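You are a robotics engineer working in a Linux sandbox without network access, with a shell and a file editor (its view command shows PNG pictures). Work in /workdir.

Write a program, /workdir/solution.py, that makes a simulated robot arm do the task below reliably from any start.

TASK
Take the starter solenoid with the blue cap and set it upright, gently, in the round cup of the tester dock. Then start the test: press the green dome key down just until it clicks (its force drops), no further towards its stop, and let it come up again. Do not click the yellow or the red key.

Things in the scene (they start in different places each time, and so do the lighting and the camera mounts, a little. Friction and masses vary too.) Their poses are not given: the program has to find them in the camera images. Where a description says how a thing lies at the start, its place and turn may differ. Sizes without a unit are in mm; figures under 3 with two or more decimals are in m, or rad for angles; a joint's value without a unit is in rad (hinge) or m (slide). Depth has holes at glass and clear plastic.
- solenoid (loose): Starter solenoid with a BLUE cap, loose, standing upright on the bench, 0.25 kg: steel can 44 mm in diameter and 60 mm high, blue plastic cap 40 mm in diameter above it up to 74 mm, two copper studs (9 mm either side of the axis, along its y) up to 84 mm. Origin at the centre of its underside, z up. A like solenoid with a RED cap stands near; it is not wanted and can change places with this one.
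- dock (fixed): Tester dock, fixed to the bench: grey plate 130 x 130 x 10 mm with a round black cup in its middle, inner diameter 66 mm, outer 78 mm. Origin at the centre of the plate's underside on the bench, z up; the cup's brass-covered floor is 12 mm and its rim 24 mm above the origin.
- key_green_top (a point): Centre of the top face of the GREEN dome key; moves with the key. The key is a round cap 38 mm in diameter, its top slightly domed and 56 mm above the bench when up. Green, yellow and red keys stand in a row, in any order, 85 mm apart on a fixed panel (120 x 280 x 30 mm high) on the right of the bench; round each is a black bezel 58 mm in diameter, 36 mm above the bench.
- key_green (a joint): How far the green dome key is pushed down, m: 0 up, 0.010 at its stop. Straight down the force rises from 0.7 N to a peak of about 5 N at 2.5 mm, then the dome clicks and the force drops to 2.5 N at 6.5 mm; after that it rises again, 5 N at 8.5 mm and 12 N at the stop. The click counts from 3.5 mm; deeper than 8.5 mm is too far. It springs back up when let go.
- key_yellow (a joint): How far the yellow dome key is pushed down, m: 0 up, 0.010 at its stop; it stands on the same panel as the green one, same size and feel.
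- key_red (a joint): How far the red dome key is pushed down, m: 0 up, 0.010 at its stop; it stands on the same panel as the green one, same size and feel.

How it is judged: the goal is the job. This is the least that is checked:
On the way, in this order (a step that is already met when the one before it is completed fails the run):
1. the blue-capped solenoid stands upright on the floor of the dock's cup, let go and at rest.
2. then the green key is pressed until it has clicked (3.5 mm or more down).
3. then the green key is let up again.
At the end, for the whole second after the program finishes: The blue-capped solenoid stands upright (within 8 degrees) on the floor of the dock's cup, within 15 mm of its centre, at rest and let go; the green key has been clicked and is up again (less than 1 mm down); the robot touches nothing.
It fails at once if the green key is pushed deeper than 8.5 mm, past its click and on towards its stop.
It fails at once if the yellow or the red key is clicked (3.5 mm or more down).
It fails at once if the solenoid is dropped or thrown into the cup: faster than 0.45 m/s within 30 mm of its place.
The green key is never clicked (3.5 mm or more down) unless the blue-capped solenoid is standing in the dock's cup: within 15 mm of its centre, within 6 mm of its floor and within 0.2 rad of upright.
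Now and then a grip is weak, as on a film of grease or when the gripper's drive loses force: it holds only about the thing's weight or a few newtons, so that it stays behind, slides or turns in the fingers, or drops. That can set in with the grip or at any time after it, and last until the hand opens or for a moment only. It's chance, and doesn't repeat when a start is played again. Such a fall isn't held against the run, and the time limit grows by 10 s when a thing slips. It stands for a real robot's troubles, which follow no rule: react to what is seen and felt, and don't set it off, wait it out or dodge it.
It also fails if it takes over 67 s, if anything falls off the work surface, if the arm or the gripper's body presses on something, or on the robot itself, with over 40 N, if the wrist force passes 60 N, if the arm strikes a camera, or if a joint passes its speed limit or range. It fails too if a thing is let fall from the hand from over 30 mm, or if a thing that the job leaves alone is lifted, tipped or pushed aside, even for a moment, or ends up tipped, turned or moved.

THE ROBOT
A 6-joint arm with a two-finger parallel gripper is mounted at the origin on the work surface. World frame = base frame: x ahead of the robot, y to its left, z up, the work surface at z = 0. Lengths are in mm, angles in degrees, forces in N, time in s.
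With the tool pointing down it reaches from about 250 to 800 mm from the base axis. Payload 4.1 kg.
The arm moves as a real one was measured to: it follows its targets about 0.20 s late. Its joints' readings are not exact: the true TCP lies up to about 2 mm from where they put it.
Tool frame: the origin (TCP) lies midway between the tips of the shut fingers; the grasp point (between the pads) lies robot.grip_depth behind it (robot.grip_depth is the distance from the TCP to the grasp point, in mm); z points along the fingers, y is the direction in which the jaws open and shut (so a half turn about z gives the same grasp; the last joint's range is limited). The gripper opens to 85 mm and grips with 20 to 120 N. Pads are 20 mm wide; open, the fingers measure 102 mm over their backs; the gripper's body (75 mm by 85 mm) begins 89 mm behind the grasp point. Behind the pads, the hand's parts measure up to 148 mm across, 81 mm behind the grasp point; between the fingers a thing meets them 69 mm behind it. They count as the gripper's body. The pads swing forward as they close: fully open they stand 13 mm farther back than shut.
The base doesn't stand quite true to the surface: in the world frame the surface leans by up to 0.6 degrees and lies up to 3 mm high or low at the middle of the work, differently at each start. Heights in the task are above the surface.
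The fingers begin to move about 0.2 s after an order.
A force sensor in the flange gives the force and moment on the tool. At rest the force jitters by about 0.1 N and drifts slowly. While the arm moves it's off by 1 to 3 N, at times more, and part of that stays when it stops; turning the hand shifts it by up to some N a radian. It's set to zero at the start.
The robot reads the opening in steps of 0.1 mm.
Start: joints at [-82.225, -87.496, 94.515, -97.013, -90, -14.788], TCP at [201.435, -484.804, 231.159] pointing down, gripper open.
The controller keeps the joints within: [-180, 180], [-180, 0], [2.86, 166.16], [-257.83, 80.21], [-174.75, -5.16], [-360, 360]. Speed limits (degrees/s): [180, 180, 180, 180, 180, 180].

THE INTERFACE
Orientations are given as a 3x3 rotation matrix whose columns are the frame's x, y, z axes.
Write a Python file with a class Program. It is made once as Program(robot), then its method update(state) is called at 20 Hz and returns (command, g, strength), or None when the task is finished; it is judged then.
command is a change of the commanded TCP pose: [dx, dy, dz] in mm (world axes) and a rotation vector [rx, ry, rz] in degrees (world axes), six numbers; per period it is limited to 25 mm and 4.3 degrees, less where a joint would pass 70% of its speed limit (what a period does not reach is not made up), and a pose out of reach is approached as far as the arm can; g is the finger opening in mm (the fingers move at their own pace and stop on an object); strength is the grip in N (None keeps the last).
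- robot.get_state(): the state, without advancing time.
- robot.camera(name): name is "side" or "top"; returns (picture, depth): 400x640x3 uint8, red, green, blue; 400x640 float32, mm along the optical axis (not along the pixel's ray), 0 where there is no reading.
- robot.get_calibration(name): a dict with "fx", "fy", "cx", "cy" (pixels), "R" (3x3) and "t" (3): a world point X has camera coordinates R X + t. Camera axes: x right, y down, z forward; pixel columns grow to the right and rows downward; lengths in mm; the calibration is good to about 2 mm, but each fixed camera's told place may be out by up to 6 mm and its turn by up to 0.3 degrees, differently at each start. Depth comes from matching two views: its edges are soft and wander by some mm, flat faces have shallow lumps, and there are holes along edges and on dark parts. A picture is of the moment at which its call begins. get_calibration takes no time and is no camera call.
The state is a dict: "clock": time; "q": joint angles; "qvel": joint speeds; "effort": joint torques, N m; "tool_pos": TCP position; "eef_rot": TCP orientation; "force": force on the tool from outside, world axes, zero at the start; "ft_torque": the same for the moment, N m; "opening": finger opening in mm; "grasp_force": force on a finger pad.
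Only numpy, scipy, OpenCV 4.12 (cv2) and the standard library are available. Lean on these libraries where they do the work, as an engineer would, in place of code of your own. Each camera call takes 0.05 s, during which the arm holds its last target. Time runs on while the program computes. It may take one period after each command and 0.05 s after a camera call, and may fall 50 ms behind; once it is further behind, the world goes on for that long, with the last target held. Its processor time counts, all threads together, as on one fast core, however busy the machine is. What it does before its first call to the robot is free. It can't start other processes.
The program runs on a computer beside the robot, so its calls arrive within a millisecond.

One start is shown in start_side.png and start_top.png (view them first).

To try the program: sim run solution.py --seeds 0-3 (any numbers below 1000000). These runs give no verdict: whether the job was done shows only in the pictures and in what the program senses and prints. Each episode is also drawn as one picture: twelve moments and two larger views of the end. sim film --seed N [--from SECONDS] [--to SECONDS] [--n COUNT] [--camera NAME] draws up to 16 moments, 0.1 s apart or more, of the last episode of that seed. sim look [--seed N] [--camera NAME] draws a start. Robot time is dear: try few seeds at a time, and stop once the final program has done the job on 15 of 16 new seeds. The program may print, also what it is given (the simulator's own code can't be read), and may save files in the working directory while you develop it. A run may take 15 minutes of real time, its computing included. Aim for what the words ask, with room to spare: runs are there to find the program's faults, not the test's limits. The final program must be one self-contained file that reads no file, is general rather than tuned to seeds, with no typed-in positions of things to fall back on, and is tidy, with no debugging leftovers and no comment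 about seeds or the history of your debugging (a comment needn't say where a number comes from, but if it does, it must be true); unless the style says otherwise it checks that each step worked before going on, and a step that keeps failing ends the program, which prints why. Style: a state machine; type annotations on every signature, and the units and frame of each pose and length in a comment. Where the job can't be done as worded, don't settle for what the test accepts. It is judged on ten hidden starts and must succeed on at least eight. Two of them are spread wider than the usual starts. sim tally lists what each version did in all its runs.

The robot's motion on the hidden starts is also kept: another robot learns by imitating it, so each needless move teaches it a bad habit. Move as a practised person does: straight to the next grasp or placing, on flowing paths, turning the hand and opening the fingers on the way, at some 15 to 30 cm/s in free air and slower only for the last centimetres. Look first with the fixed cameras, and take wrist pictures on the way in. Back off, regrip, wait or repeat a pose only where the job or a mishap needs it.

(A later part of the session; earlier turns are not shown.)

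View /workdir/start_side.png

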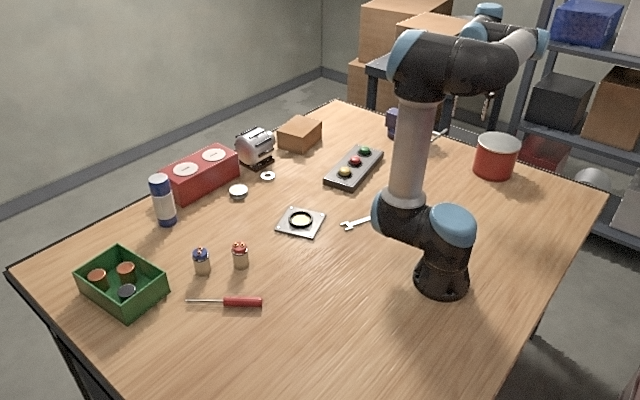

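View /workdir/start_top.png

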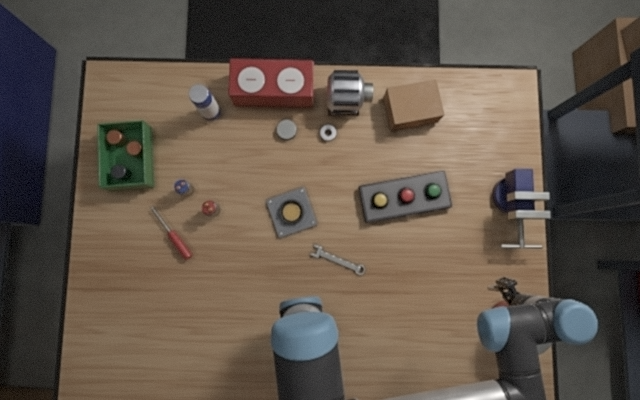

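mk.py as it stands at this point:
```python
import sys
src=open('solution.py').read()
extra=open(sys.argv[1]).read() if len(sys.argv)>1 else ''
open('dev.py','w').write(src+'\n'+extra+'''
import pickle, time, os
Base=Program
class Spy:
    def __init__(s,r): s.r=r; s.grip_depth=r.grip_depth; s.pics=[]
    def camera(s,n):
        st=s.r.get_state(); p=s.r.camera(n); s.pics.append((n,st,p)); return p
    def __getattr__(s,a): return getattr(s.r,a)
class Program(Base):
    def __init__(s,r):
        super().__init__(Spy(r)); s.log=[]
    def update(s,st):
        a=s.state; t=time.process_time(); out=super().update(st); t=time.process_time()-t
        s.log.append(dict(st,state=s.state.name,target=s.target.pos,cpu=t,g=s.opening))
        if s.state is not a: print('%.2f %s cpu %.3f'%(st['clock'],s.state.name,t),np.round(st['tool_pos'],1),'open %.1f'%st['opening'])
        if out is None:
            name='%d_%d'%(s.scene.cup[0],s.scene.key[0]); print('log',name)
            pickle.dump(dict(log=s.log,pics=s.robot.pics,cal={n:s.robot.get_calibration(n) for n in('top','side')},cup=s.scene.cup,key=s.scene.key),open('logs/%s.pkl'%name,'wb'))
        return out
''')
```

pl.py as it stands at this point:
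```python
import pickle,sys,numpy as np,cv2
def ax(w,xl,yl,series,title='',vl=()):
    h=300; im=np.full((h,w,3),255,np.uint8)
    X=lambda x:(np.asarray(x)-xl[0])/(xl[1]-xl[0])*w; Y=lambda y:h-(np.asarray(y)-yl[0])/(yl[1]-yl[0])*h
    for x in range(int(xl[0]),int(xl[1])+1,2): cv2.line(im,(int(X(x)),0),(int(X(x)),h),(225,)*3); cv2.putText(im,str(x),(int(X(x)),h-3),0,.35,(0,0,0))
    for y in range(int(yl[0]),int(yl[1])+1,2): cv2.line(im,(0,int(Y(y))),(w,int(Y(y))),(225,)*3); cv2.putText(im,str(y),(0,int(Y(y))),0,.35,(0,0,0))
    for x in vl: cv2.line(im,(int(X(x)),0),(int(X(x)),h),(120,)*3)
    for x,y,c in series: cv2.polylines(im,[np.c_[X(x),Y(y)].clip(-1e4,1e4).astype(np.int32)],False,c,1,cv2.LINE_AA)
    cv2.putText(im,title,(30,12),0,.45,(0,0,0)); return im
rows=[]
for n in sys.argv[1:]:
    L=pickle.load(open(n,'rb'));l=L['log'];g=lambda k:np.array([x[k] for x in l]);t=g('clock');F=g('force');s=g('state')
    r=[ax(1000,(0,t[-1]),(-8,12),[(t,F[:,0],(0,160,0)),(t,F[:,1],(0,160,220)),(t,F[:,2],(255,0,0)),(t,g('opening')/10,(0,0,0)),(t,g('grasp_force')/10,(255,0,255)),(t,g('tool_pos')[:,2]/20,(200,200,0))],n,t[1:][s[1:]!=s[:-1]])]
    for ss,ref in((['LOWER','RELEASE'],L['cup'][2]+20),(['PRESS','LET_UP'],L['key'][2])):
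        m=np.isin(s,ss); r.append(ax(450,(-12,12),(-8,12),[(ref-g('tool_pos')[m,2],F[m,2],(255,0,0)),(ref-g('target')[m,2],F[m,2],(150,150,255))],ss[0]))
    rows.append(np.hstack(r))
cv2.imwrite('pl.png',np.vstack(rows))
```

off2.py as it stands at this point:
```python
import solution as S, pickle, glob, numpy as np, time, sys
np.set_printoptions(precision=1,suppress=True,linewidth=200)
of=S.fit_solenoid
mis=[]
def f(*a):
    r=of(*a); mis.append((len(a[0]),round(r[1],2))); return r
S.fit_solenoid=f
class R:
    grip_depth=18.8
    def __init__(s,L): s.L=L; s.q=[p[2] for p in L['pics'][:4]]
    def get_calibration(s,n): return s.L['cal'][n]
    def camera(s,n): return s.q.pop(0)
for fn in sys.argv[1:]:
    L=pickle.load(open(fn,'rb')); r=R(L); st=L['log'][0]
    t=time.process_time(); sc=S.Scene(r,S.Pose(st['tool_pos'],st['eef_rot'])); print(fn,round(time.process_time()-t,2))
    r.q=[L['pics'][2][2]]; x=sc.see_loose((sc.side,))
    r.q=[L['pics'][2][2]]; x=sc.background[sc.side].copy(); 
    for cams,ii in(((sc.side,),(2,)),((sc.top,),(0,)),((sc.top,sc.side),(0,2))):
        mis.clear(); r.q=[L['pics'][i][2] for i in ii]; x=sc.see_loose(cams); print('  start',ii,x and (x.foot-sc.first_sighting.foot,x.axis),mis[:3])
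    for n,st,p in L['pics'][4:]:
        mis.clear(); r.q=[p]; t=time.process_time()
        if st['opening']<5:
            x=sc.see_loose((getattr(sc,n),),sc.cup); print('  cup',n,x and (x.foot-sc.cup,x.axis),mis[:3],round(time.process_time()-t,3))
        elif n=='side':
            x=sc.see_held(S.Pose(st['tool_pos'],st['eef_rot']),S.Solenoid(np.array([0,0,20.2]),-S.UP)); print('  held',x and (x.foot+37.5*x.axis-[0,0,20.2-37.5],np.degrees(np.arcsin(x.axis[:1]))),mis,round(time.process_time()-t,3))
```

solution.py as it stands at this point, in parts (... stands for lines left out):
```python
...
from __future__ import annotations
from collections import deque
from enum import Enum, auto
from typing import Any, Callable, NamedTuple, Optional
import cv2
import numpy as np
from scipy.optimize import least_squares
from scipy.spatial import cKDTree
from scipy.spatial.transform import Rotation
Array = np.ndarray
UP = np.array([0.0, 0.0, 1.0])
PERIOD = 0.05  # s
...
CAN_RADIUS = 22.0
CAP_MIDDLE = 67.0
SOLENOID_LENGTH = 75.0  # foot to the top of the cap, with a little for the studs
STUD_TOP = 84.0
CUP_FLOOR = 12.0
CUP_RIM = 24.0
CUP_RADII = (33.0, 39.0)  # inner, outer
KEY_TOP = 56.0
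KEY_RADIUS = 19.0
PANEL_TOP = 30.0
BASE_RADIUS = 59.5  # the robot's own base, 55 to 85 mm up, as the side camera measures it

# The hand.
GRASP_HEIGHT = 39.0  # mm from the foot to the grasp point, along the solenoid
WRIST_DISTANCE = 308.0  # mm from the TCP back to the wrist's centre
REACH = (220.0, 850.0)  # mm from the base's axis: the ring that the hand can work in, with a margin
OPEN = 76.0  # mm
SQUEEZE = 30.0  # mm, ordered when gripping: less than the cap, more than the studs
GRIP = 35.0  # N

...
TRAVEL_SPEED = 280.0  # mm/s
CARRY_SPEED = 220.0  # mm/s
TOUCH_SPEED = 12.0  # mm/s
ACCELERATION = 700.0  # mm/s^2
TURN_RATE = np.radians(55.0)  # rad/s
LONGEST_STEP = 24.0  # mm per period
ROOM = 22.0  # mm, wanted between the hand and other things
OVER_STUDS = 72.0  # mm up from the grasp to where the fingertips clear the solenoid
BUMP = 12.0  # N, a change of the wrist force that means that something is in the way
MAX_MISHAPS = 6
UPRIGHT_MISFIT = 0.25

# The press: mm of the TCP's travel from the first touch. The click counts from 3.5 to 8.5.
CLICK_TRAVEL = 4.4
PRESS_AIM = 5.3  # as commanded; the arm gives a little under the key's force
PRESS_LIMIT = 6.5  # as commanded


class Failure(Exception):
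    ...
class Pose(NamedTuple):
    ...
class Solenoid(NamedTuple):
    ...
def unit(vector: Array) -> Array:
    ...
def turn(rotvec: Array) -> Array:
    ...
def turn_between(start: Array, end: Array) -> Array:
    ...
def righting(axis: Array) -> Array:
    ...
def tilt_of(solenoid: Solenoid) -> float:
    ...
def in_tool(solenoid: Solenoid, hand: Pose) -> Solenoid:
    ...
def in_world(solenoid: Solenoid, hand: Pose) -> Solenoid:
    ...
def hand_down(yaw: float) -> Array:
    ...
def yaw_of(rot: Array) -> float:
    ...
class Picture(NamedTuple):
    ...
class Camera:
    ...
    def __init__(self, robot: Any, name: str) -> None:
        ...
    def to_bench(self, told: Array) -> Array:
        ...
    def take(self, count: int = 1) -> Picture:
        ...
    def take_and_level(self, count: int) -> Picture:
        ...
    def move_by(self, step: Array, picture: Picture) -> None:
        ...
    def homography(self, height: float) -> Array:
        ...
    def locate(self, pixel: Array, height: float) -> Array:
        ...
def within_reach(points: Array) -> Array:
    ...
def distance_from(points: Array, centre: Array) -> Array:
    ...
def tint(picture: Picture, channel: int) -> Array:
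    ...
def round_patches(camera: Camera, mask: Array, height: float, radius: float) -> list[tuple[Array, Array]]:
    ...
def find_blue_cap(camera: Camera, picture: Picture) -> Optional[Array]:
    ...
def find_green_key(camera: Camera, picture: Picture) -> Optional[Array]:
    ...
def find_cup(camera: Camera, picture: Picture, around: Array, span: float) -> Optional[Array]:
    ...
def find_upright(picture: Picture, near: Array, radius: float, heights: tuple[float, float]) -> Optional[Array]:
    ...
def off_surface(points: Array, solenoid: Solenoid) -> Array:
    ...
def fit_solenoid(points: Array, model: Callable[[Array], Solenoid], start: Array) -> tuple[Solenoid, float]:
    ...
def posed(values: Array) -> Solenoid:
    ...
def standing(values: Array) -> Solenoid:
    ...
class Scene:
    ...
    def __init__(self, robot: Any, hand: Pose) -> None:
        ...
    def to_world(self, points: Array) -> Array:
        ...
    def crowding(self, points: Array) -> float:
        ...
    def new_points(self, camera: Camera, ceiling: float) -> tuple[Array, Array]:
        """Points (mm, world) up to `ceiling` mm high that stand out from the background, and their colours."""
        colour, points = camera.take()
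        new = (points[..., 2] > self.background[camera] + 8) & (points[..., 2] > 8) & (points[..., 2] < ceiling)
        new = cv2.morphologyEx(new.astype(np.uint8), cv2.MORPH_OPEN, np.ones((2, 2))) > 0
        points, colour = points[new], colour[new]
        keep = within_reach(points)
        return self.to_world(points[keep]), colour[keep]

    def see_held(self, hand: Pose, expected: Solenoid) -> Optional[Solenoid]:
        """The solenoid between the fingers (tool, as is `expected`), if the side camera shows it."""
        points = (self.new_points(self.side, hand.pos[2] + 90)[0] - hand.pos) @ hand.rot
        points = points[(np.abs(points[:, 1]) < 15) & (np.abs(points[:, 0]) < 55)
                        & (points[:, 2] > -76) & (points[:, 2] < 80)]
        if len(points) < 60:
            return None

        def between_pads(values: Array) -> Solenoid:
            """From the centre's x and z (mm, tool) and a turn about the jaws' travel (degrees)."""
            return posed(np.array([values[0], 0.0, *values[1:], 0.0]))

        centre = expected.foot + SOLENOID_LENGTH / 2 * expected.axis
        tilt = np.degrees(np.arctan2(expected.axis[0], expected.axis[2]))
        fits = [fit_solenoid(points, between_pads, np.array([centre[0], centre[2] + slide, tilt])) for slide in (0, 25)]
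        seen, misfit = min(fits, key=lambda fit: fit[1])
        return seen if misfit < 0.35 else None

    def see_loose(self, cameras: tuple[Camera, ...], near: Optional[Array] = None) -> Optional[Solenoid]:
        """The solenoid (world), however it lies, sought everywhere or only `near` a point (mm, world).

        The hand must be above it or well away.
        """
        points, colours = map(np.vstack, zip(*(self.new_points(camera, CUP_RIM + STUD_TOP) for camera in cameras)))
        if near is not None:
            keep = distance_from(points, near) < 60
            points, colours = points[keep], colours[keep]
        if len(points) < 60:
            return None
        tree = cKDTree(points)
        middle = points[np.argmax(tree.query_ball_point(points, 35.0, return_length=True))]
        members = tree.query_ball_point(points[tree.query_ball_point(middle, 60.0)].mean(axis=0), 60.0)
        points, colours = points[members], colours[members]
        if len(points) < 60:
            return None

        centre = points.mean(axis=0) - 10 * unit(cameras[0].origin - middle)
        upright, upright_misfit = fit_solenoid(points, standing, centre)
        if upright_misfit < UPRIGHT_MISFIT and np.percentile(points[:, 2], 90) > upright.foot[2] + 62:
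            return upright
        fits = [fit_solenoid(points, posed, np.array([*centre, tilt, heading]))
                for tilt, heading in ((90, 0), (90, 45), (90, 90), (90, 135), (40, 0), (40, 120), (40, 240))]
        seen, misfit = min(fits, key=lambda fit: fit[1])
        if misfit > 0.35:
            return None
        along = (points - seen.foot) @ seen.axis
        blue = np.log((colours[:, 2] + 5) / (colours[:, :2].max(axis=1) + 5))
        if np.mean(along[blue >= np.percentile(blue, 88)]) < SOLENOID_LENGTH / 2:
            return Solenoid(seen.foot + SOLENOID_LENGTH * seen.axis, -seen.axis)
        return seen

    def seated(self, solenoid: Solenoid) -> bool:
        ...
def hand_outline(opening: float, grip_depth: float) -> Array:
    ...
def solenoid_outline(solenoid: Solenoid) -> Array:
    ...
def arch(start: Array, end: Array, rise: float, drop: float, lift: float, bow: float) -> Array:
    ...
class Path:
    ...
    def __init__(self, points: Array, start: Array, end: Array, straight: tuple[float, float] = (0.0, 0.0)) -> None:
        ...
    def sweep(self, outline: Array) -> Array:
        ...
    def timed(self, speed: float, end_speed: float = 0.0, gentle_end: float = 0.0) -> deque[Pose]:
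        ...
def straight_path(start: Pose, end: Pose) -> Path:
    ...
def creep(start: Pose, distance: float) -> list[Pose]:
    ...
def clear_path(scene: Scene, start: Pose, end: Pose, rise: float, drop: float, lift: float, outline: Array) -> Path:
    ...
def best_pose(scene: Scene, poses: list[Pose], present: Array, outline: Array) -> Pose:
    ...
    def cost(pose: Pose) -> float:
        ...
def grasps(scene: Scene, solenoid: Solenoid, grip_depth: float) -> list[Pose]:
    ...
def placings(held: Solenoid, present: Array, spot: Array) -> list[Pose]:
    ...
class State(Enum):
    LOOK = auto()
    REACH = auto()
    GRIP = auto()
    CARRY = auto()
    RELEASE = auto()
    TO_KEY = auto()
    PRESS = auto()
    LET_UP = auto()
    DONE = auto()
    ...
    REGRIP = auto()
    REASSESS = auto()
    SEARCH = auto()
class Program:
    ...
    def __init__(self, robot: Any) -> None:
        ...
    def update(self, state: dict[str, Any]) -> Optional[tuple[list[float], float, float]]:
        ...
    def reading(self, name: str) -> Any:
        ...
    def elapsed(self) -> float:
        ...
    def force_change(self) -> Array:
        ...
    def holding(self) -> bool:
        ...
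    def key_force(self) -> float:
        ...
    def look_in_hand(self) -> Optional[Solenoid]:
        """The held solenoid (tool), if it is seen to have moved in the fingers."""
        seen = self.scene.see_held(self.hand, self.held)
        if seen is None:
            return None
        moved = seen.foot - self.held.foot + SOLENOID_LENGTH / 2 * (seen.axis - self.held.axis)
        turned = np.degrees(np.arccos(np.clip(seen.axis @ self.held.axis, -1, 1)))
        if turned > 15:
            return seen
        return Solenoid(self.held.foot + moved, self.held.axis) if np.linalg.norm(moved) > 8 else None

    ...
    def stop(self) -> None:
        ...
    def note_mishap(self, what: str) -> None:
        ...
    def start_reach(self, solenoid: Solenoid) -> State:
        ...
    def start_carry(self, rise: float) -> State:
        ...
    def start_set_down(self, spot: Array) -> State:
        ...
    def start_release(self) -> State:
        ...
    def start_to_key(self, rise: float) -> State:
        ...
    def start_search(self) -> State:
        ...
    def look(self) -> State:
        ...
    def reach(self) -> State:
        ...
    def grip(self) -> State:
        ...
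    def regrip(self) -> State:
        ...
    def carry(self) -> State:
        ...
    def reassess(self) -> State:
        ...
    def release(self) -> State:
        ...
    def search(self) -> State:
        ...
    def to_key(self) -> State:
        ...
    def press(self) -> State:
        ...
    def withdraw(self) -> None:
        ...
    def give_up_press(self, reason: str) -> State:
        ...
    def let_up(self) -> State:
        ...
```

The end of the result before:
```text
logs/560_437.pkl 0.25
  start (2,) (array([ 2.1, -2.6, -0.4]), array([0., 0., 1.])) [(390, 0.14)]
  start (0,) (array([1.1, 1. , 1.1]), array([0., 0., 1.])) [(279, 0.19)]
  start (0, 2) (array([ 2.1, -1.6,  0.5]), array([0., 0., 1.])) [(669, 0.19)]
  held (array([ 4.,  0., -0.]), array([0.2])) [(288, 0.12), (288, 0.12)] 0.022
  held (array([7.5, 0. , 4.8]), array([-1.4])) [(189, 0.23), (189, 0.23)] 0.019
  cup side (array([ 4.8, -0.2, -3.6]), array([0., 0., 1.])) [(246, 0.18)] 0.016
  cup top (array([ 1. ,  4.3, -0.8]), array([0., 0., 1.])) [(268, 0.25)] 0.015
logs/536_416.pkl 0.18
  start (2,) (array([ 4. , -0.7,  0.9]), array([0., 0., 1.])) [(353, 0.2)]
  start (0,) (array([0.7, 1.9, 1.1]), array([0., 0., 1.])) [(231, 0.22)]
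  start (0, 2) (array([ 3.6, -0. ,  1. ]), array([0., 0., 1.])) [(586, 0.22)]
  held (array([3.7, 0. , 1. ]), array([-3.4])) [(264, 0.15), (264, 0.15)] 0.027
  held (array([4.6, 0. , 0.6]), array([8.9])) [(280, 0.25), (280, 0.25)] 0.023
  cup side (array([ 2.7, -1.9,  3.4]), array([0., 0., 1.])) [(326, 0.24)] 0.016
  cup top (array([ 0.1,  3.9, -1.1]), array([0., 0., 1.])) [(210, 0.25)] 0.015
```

```bash
cd /workdir; python3 - <<'E'
s=open('solution.py').read()
s=s.replace('''        points, colour = points[new], colour[new]
''','''        points, colour = points[new], colour[new]
        points[:, :2] -= EDGE_BIAS * camera.rays[new][:, :2]
''')
s=s.replace("UPRIGHT_MISFIT = 0.25\n","")
s=s.replace("\n# The hand.","\n# The cameras.\nEDGE_BIAS = 4.0  # mm by which soft depth edges make the solenoid seem farther away than it is\nWORST_MISFIT = 0.4\n\n# The hand.")
a=s.index("        upright, upright_misfit ="); b=s.index("        along = (points - seen.foot) @ seen.axis")
s=s[:a]+'''        upright, upright_misfit = fit_solenoid(points, standing, centre)
        leans = [(8, 0)]  # degrees: tilt and heading
        if upright_misfit > 0.3 or np.percentile(points[:, 2], 90) < upright.foot[2] + 64:
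            leans += [(90, 0), (90, 45), (90, 90), (90, 135), (45, 0), (45, 120), (45, 240)]
        fits = [fit_solenoid(points, posed, np.array([*centre, *lean])) for lean in leans]
        seen, misfit = min(fits, key=lambda fit: fit[1])
        if misfit > WORST_MISFIT:
            return None
        if upright_misfit < misfit + 0.025 or tilt_of(seen) < 11:
            return upright
'''+s[b:]
s=s.replace("return seen if misfit < 0.35 else None","return seen if misfit < WORST_MISFIT else None")
s=s.replace("if turned > 15:","if turned > 20:").replace("np.linalg.norm(moved) > 8","np.linalg.norm(moved) > 10")
open('solution.py','w').write(s)
s=open('off2.py').read().replace("round(r[1],2))","round(r[1],3),round(S.tilt_of(r[0])))")
open('off2.py','w').write(s)
E
python3 off2.py logs/560_437.pkl logs/536_416.pkl
cat > x_info.py <<'E'
np.set_printoptions(precision=1,suppress=True)
_sh=Scene.see_held
def sh(s,hand,e):
    x=_sh(s,hand,e); print('   held',x and (x.foot-e.foot+37.5*(x.axis-e.axis),round(np.degrees(np.arccos(min(1,x.axis@e.axis)))))); return x
Scene.see_held=sh
_sl=Scene.see_loose
def sl(s,c,near=None):
    x=_sl(s,c,near); print('   loose',len(c),x and (x.foot,x.foot-s.cup,round(tilt_of(x)),x.axis*10)); return x
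Scene.see_loose=sl
P0=Program
class Program(P0):
    deep=0; fmax=0; told=False
    def start_release(s):
        print('   set down',in_world(s.held,s.hand).foot-s.spot,'left',len(s.plan)); return super().start_release()
    def let_up(s):
        if s.key_up: s.deep=max(s.deep,s.key_up-s.hand.pos[2]); s.fmax=max(s.fmax,s.key_force())
        if not s.plan and s.key_up:
            p=s.scene.top.take(2); c=find_blue_cap2(s.scene,p)
            print('   KEY depth %.2f force %.1f touch %.1f followed %.1f'%(s.deep,s.fmax,s.key_up-s.scene.key[2],s.key_up-s.key_followed),'cap-cup',c)
        return super().let_up()
def find_blue_cap2(sc,p):
    h=p.points[...,2]; m=(tint(p,2)>np.median(tint(p,2)[abs(h)<4])+.27)&(h>55)&(h<105)
    return [c-sc.cup[:2] for c,_ in round_patches(sc.top,m,79,20) if np.hypot(*(c-sc.cup[:2]))<40]
E
rm logs/*; python3 mk.py x_info.py; sim run dev.py --seeds 0-3; python3 pl.py logs/*
```

View /workdir/pl.png

```text
logs/560_437.pkl 0.24
  start (2,) (array([-0.6, -1.2, -0.4]), array([0., 0., 1.])) [(390, 0.14, 0), (390, 0.136, 4)]
  start (0,) (array([ 0.4, -0.3,  1.1]), array([0., 0., 1.])) [(279, 0.189, 0), (279, 0.131, 8)]
  start (0, 2) (array([-0.2, -0.6,  0.7]), array([0., 0., 1.])) [(669, 0.171, 0), (669, 0.157, 7)]
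  held (array([ 1. ,  0. , -0.1]), array([0.1])) [(288, 0.124, 180), (288, 0.124, 180)] 0.026
  held (array([4.4, 0. , 4.7]), array([-1.6])) [(185, 0.243, 178), (185, 0.242, 178)] 0.027
  cup side (array([ 2.5,  2.1, -3.6]), array([0., 0., 1.])) [(246, 0.181, 0), (246, 0.17, 5)] 0.03
  cup top (array([ 0.4,  4.2, -0.8]), array([0., 0., 1.])) [(268, 0.246, 0), (268, 0.19, 9)] 0.031
logs/536_416.pkl 0.23
  start (2,) (array([1.7, 1. , 0.9]), array([0., 0., 1.])) [(353, 0.199, 0), (353, 0.198, 1)]
  start (0,) (array([0.4, 1. , 1.2]), array([0., 0., 1.])) [(231, 0.217, 0), (231, 0.185, 6)]
  start (0, 2) (array([1.3, 0.8, 0.6]), array([0., 0., 1.])) [(586, 0.199, 0), (586, 0.194, 3)]
  held (array([0.8, 0. , 0.9]), array([-3.5])) [(265, 0.151, 177), (265, 0.151, 177)] 0.028
  held (array([1.5, 0. , 0.6]), array([8.9])) [(280, 0.246, 171), (280, 0.246, 171)] 0.029
  cup side (array([0.3, 0. , 3.4]), array([0., 0., 1.])) [(326, 0.238, 0), (326, 0.213, 9)] 0.03
  cup top (array([-0.5,  3.4, -1.1]), array([0., 0., 1.])) [(210, 0.245, 0), (210, 0.189, 9)] 0.029
seed 0: ran (21.87 s, 0.07 s of it while the program computed)
  peaks (forces smoothed over 0.04 s; joint_speed as a share of its limit): {'wrist_N': 17.19, 'joint_speed': 0.34}
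  printed:
    0.00 REACH cpu 0.344 [ 201.4 -484.8  231.1] open 85.3
    5.12 GRIP cpu 0.000 [560.  446.1  26.9] open 76.0
    5.67 CARRY cpu 0.092 [560.2 446.3  23.3] open 42.3
       held (array([ 0.2,  0. , 11.2]), 1)
    At 6.1 s the solenoid moved in the fingers.
    6.08 REASSESS cpu 0.033 [559.8 446.   39.9] open 42.3
       held (array([ 4.2,  0. , 25.1]), 2)
    6.53 CARRY cpu 0.037 [559.6 445.8  60.9] open 42.3
       set down [-0.2 -0.1 -5.6] left 0
    8.22 RELEASE cpu 0.000 [559.4 445.7  42.1] open 42.3
    8.57 SEARCH cpu 0.000 [559.4 445.7  42. ] open 63.2
       loose 1 (array([563. , 439.2,   1.3]), array([  2.5, 448.4,  -9.8]), 0, array([ 0.,  0., 10.]))
    9.68 REACH cpu 0.040 [559.5 445.8 124.2] open 76.0
    10.97 GRIP cpu 0.000 [562.9 439.2  25.5] open 76.0
    11.53 CARRY cpu 0.047 [563.2 439.4  22. ] open 42.4
       held (array([-1.1,  0. ,  4.5]), 2)
       held (array([-1.2,  0. ,  3.2]), 3)
       set down [ 0.1 -0.   0.2] left 7
    15.43 RELEASE cpu 0.000 [560.6  -9.2  31.6] open 42.4
    15.78 TO_KEY cpu 0.011 [560.6  -9.2  31.4] open 63.2
       loose 1 (array([561.6,  -5.2,  10.5]), array([ 1.1,  4. , -0.6]), 0, array([ 0.,  0., 10.]))
    18.23 PRESS cpu 0.038 [ 437.6 -294.1   66.4] open 0.0
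    19.52 LET_UP cpu 0.000 [ 437.6 -294.2   52.2] open 0.0
       KEY depth 4.51 force 15.2 touch 3.3 followed 0.0 cap-cup [array([-2.9,  5.9])]
    Done: the solenoid stands in the cup; the green key was pressed and is up again.
    log 560_437
seed 1: ran (15.32 s, 0.07 s of it while the program computed)
  peaks (forces smoothed over 0.04 s; joint_speed as a share of its limit): {'wrist_N': 17.67, 'joint_speed': 0.35}
  printed:
    0.00 REACH cpu 0.351 [ 201.4 -484.8  231.2] open 85.3
    4.88 GRIP cpu 0.000 [448.  409.8  24.3] open 76.0
    5.42 CARRY cpu 0.080 [448.4 410.   20.6] open 42.3
       held (array([-0., -0.,  1.]), 7)
       held (array([ 0.4, -0. ,  0.3]), 3)
       set down [-0.1 -0.   1.3] left 9
    8.57 RELEASE cpu 0.000 [555.  129.5  31.9] open 42.2
    8.93 TO_KEY cpu 0.017 [555.  129.5  31.8] open 63.1
       loose 1 (array([550. , 126.4,  12.1]), array([-5. , -3.2,  1.7]), 0, array([ 0.,  0., 10.]))
    11.47 PRESS cpu 0.043 [ 464.2 -194.1   68. ] open 0.0
    12.97 LET_UP cpu 0.001 [ 464.1 -194.3   51.2] open 0.0
       KEY depth 4.56 force 15.7 touch 0.9 followed 0.0 cap-cup [array([-4.6,  0.9])]
    Done: the solenoid stands in the cup; the green key was pressed and is up again.
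    log 555_464
seed 2: ran (15.67 s, 0.07 s of it while the program computed)
  peaks (forces smoothed over 0.04 s; joint_speed as a share of its limit): {'wrist_N': 16.56, 'joint_speed': 0.3}
  printed:
    0.00 REACH cpu 0.350 [ 201.4 -484.8  231.1] open 85.3
    4.62 GRIP cpu 0.000 [406.8 351.   25.2] open 76.0
    5.17 CARRY cpu 0.040 [407.1 351.2  21.5] open 42.3
       held (array([ 0.2, -0. ,  1.3]), 2)
       held (array([ 0.4, -0. , -1.8]), 4)
       set down [0.1 0.  0.3] left 7
    8.18 RELEASE cpu 0.000 [536.5 194.9  32.8] open 42.3
    8.53 TO_KEY cpu 0.033 [536.5 194.9  32.7] open 63.1
       loose 1 (array([535.2, 192.1,  18.2]), array([-1.2, -2.8,  5.9]), 0, array([ 0.,  0., 10.]))
    11.88 PRESS cpu 0.041 [ 416.6 -362.3   64.2] open 0.0
    13.32 LET_UP cpu 0.000 [ 416.5 -362.6   48. ] open 0.0
       KEY depth 4.45 force 14.6 touch 1.4 followed -0.0 cap-cup [array([-4.6,  3.3])]
    Done: the solenoid stands in the cup; the green key was pressed and is up again.
    log 536_416
seed 3: ran (14.82 s, 0.07 s of it while the program computed)
  peaks (forces smoothed over 0.04 s; joint_speed as a share of its limit): {'wrist_N': 17.02, 'joint_speed': 0.22}
  printed:
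    0.00 REACH cpu 0.331 [ 201.4 -484.8  231.2] open 85.3
    4.33 GRIP cpu 0.000 [556.2 203.8  24.7] open 76.0
    4.88 CARRY cpu 0.070 [556.7 203.9  21.1] open 42.2
       held (array([ 1.8, -0. ,  0. ]), 0)
       held (array([ 2.7, -0. ,  4.3]), 6)
       set down [-0.2  0.  -0. ] left 7
    7.72 RELEASE cpu 0.000 [570.4  51.2  32.8] open 42.2
    8.07 TO_KEY cpu 0.025 [570.4  51.2  32.7] open 63.1
       loose 1 (array([568.3,  46.6,   8. ]), array([-2.3, -4.6, -4.7]), 0, array([ 0.,  0., 10.]))
    10.62 PRESS cpu 0.043 [ 436.8 -257.3   68.9] open 0.0
    12.47 LET_UP cpu 0.000 [ 436.8 -257.4   47.6] open 0.0
       KEY depth 4.51 force 15.4 touch -3.7 followed 0.0 cap-cup [array([-4.9, -0.4])]
    Done: the solenoid stands in the cup; the green key was pressed and is up again.
    log 570_436
seed 0 drawn, picture: /workdir/pics/film_25_0.png
seed 1 drawn, picture: /workdir/pics/film_25_1.png
seed 2 drawn, picture: /workdir/pics/film_25_2.png
seed 3 drawn, picture: /workdir/pics/film_25_3.png
4 run
```

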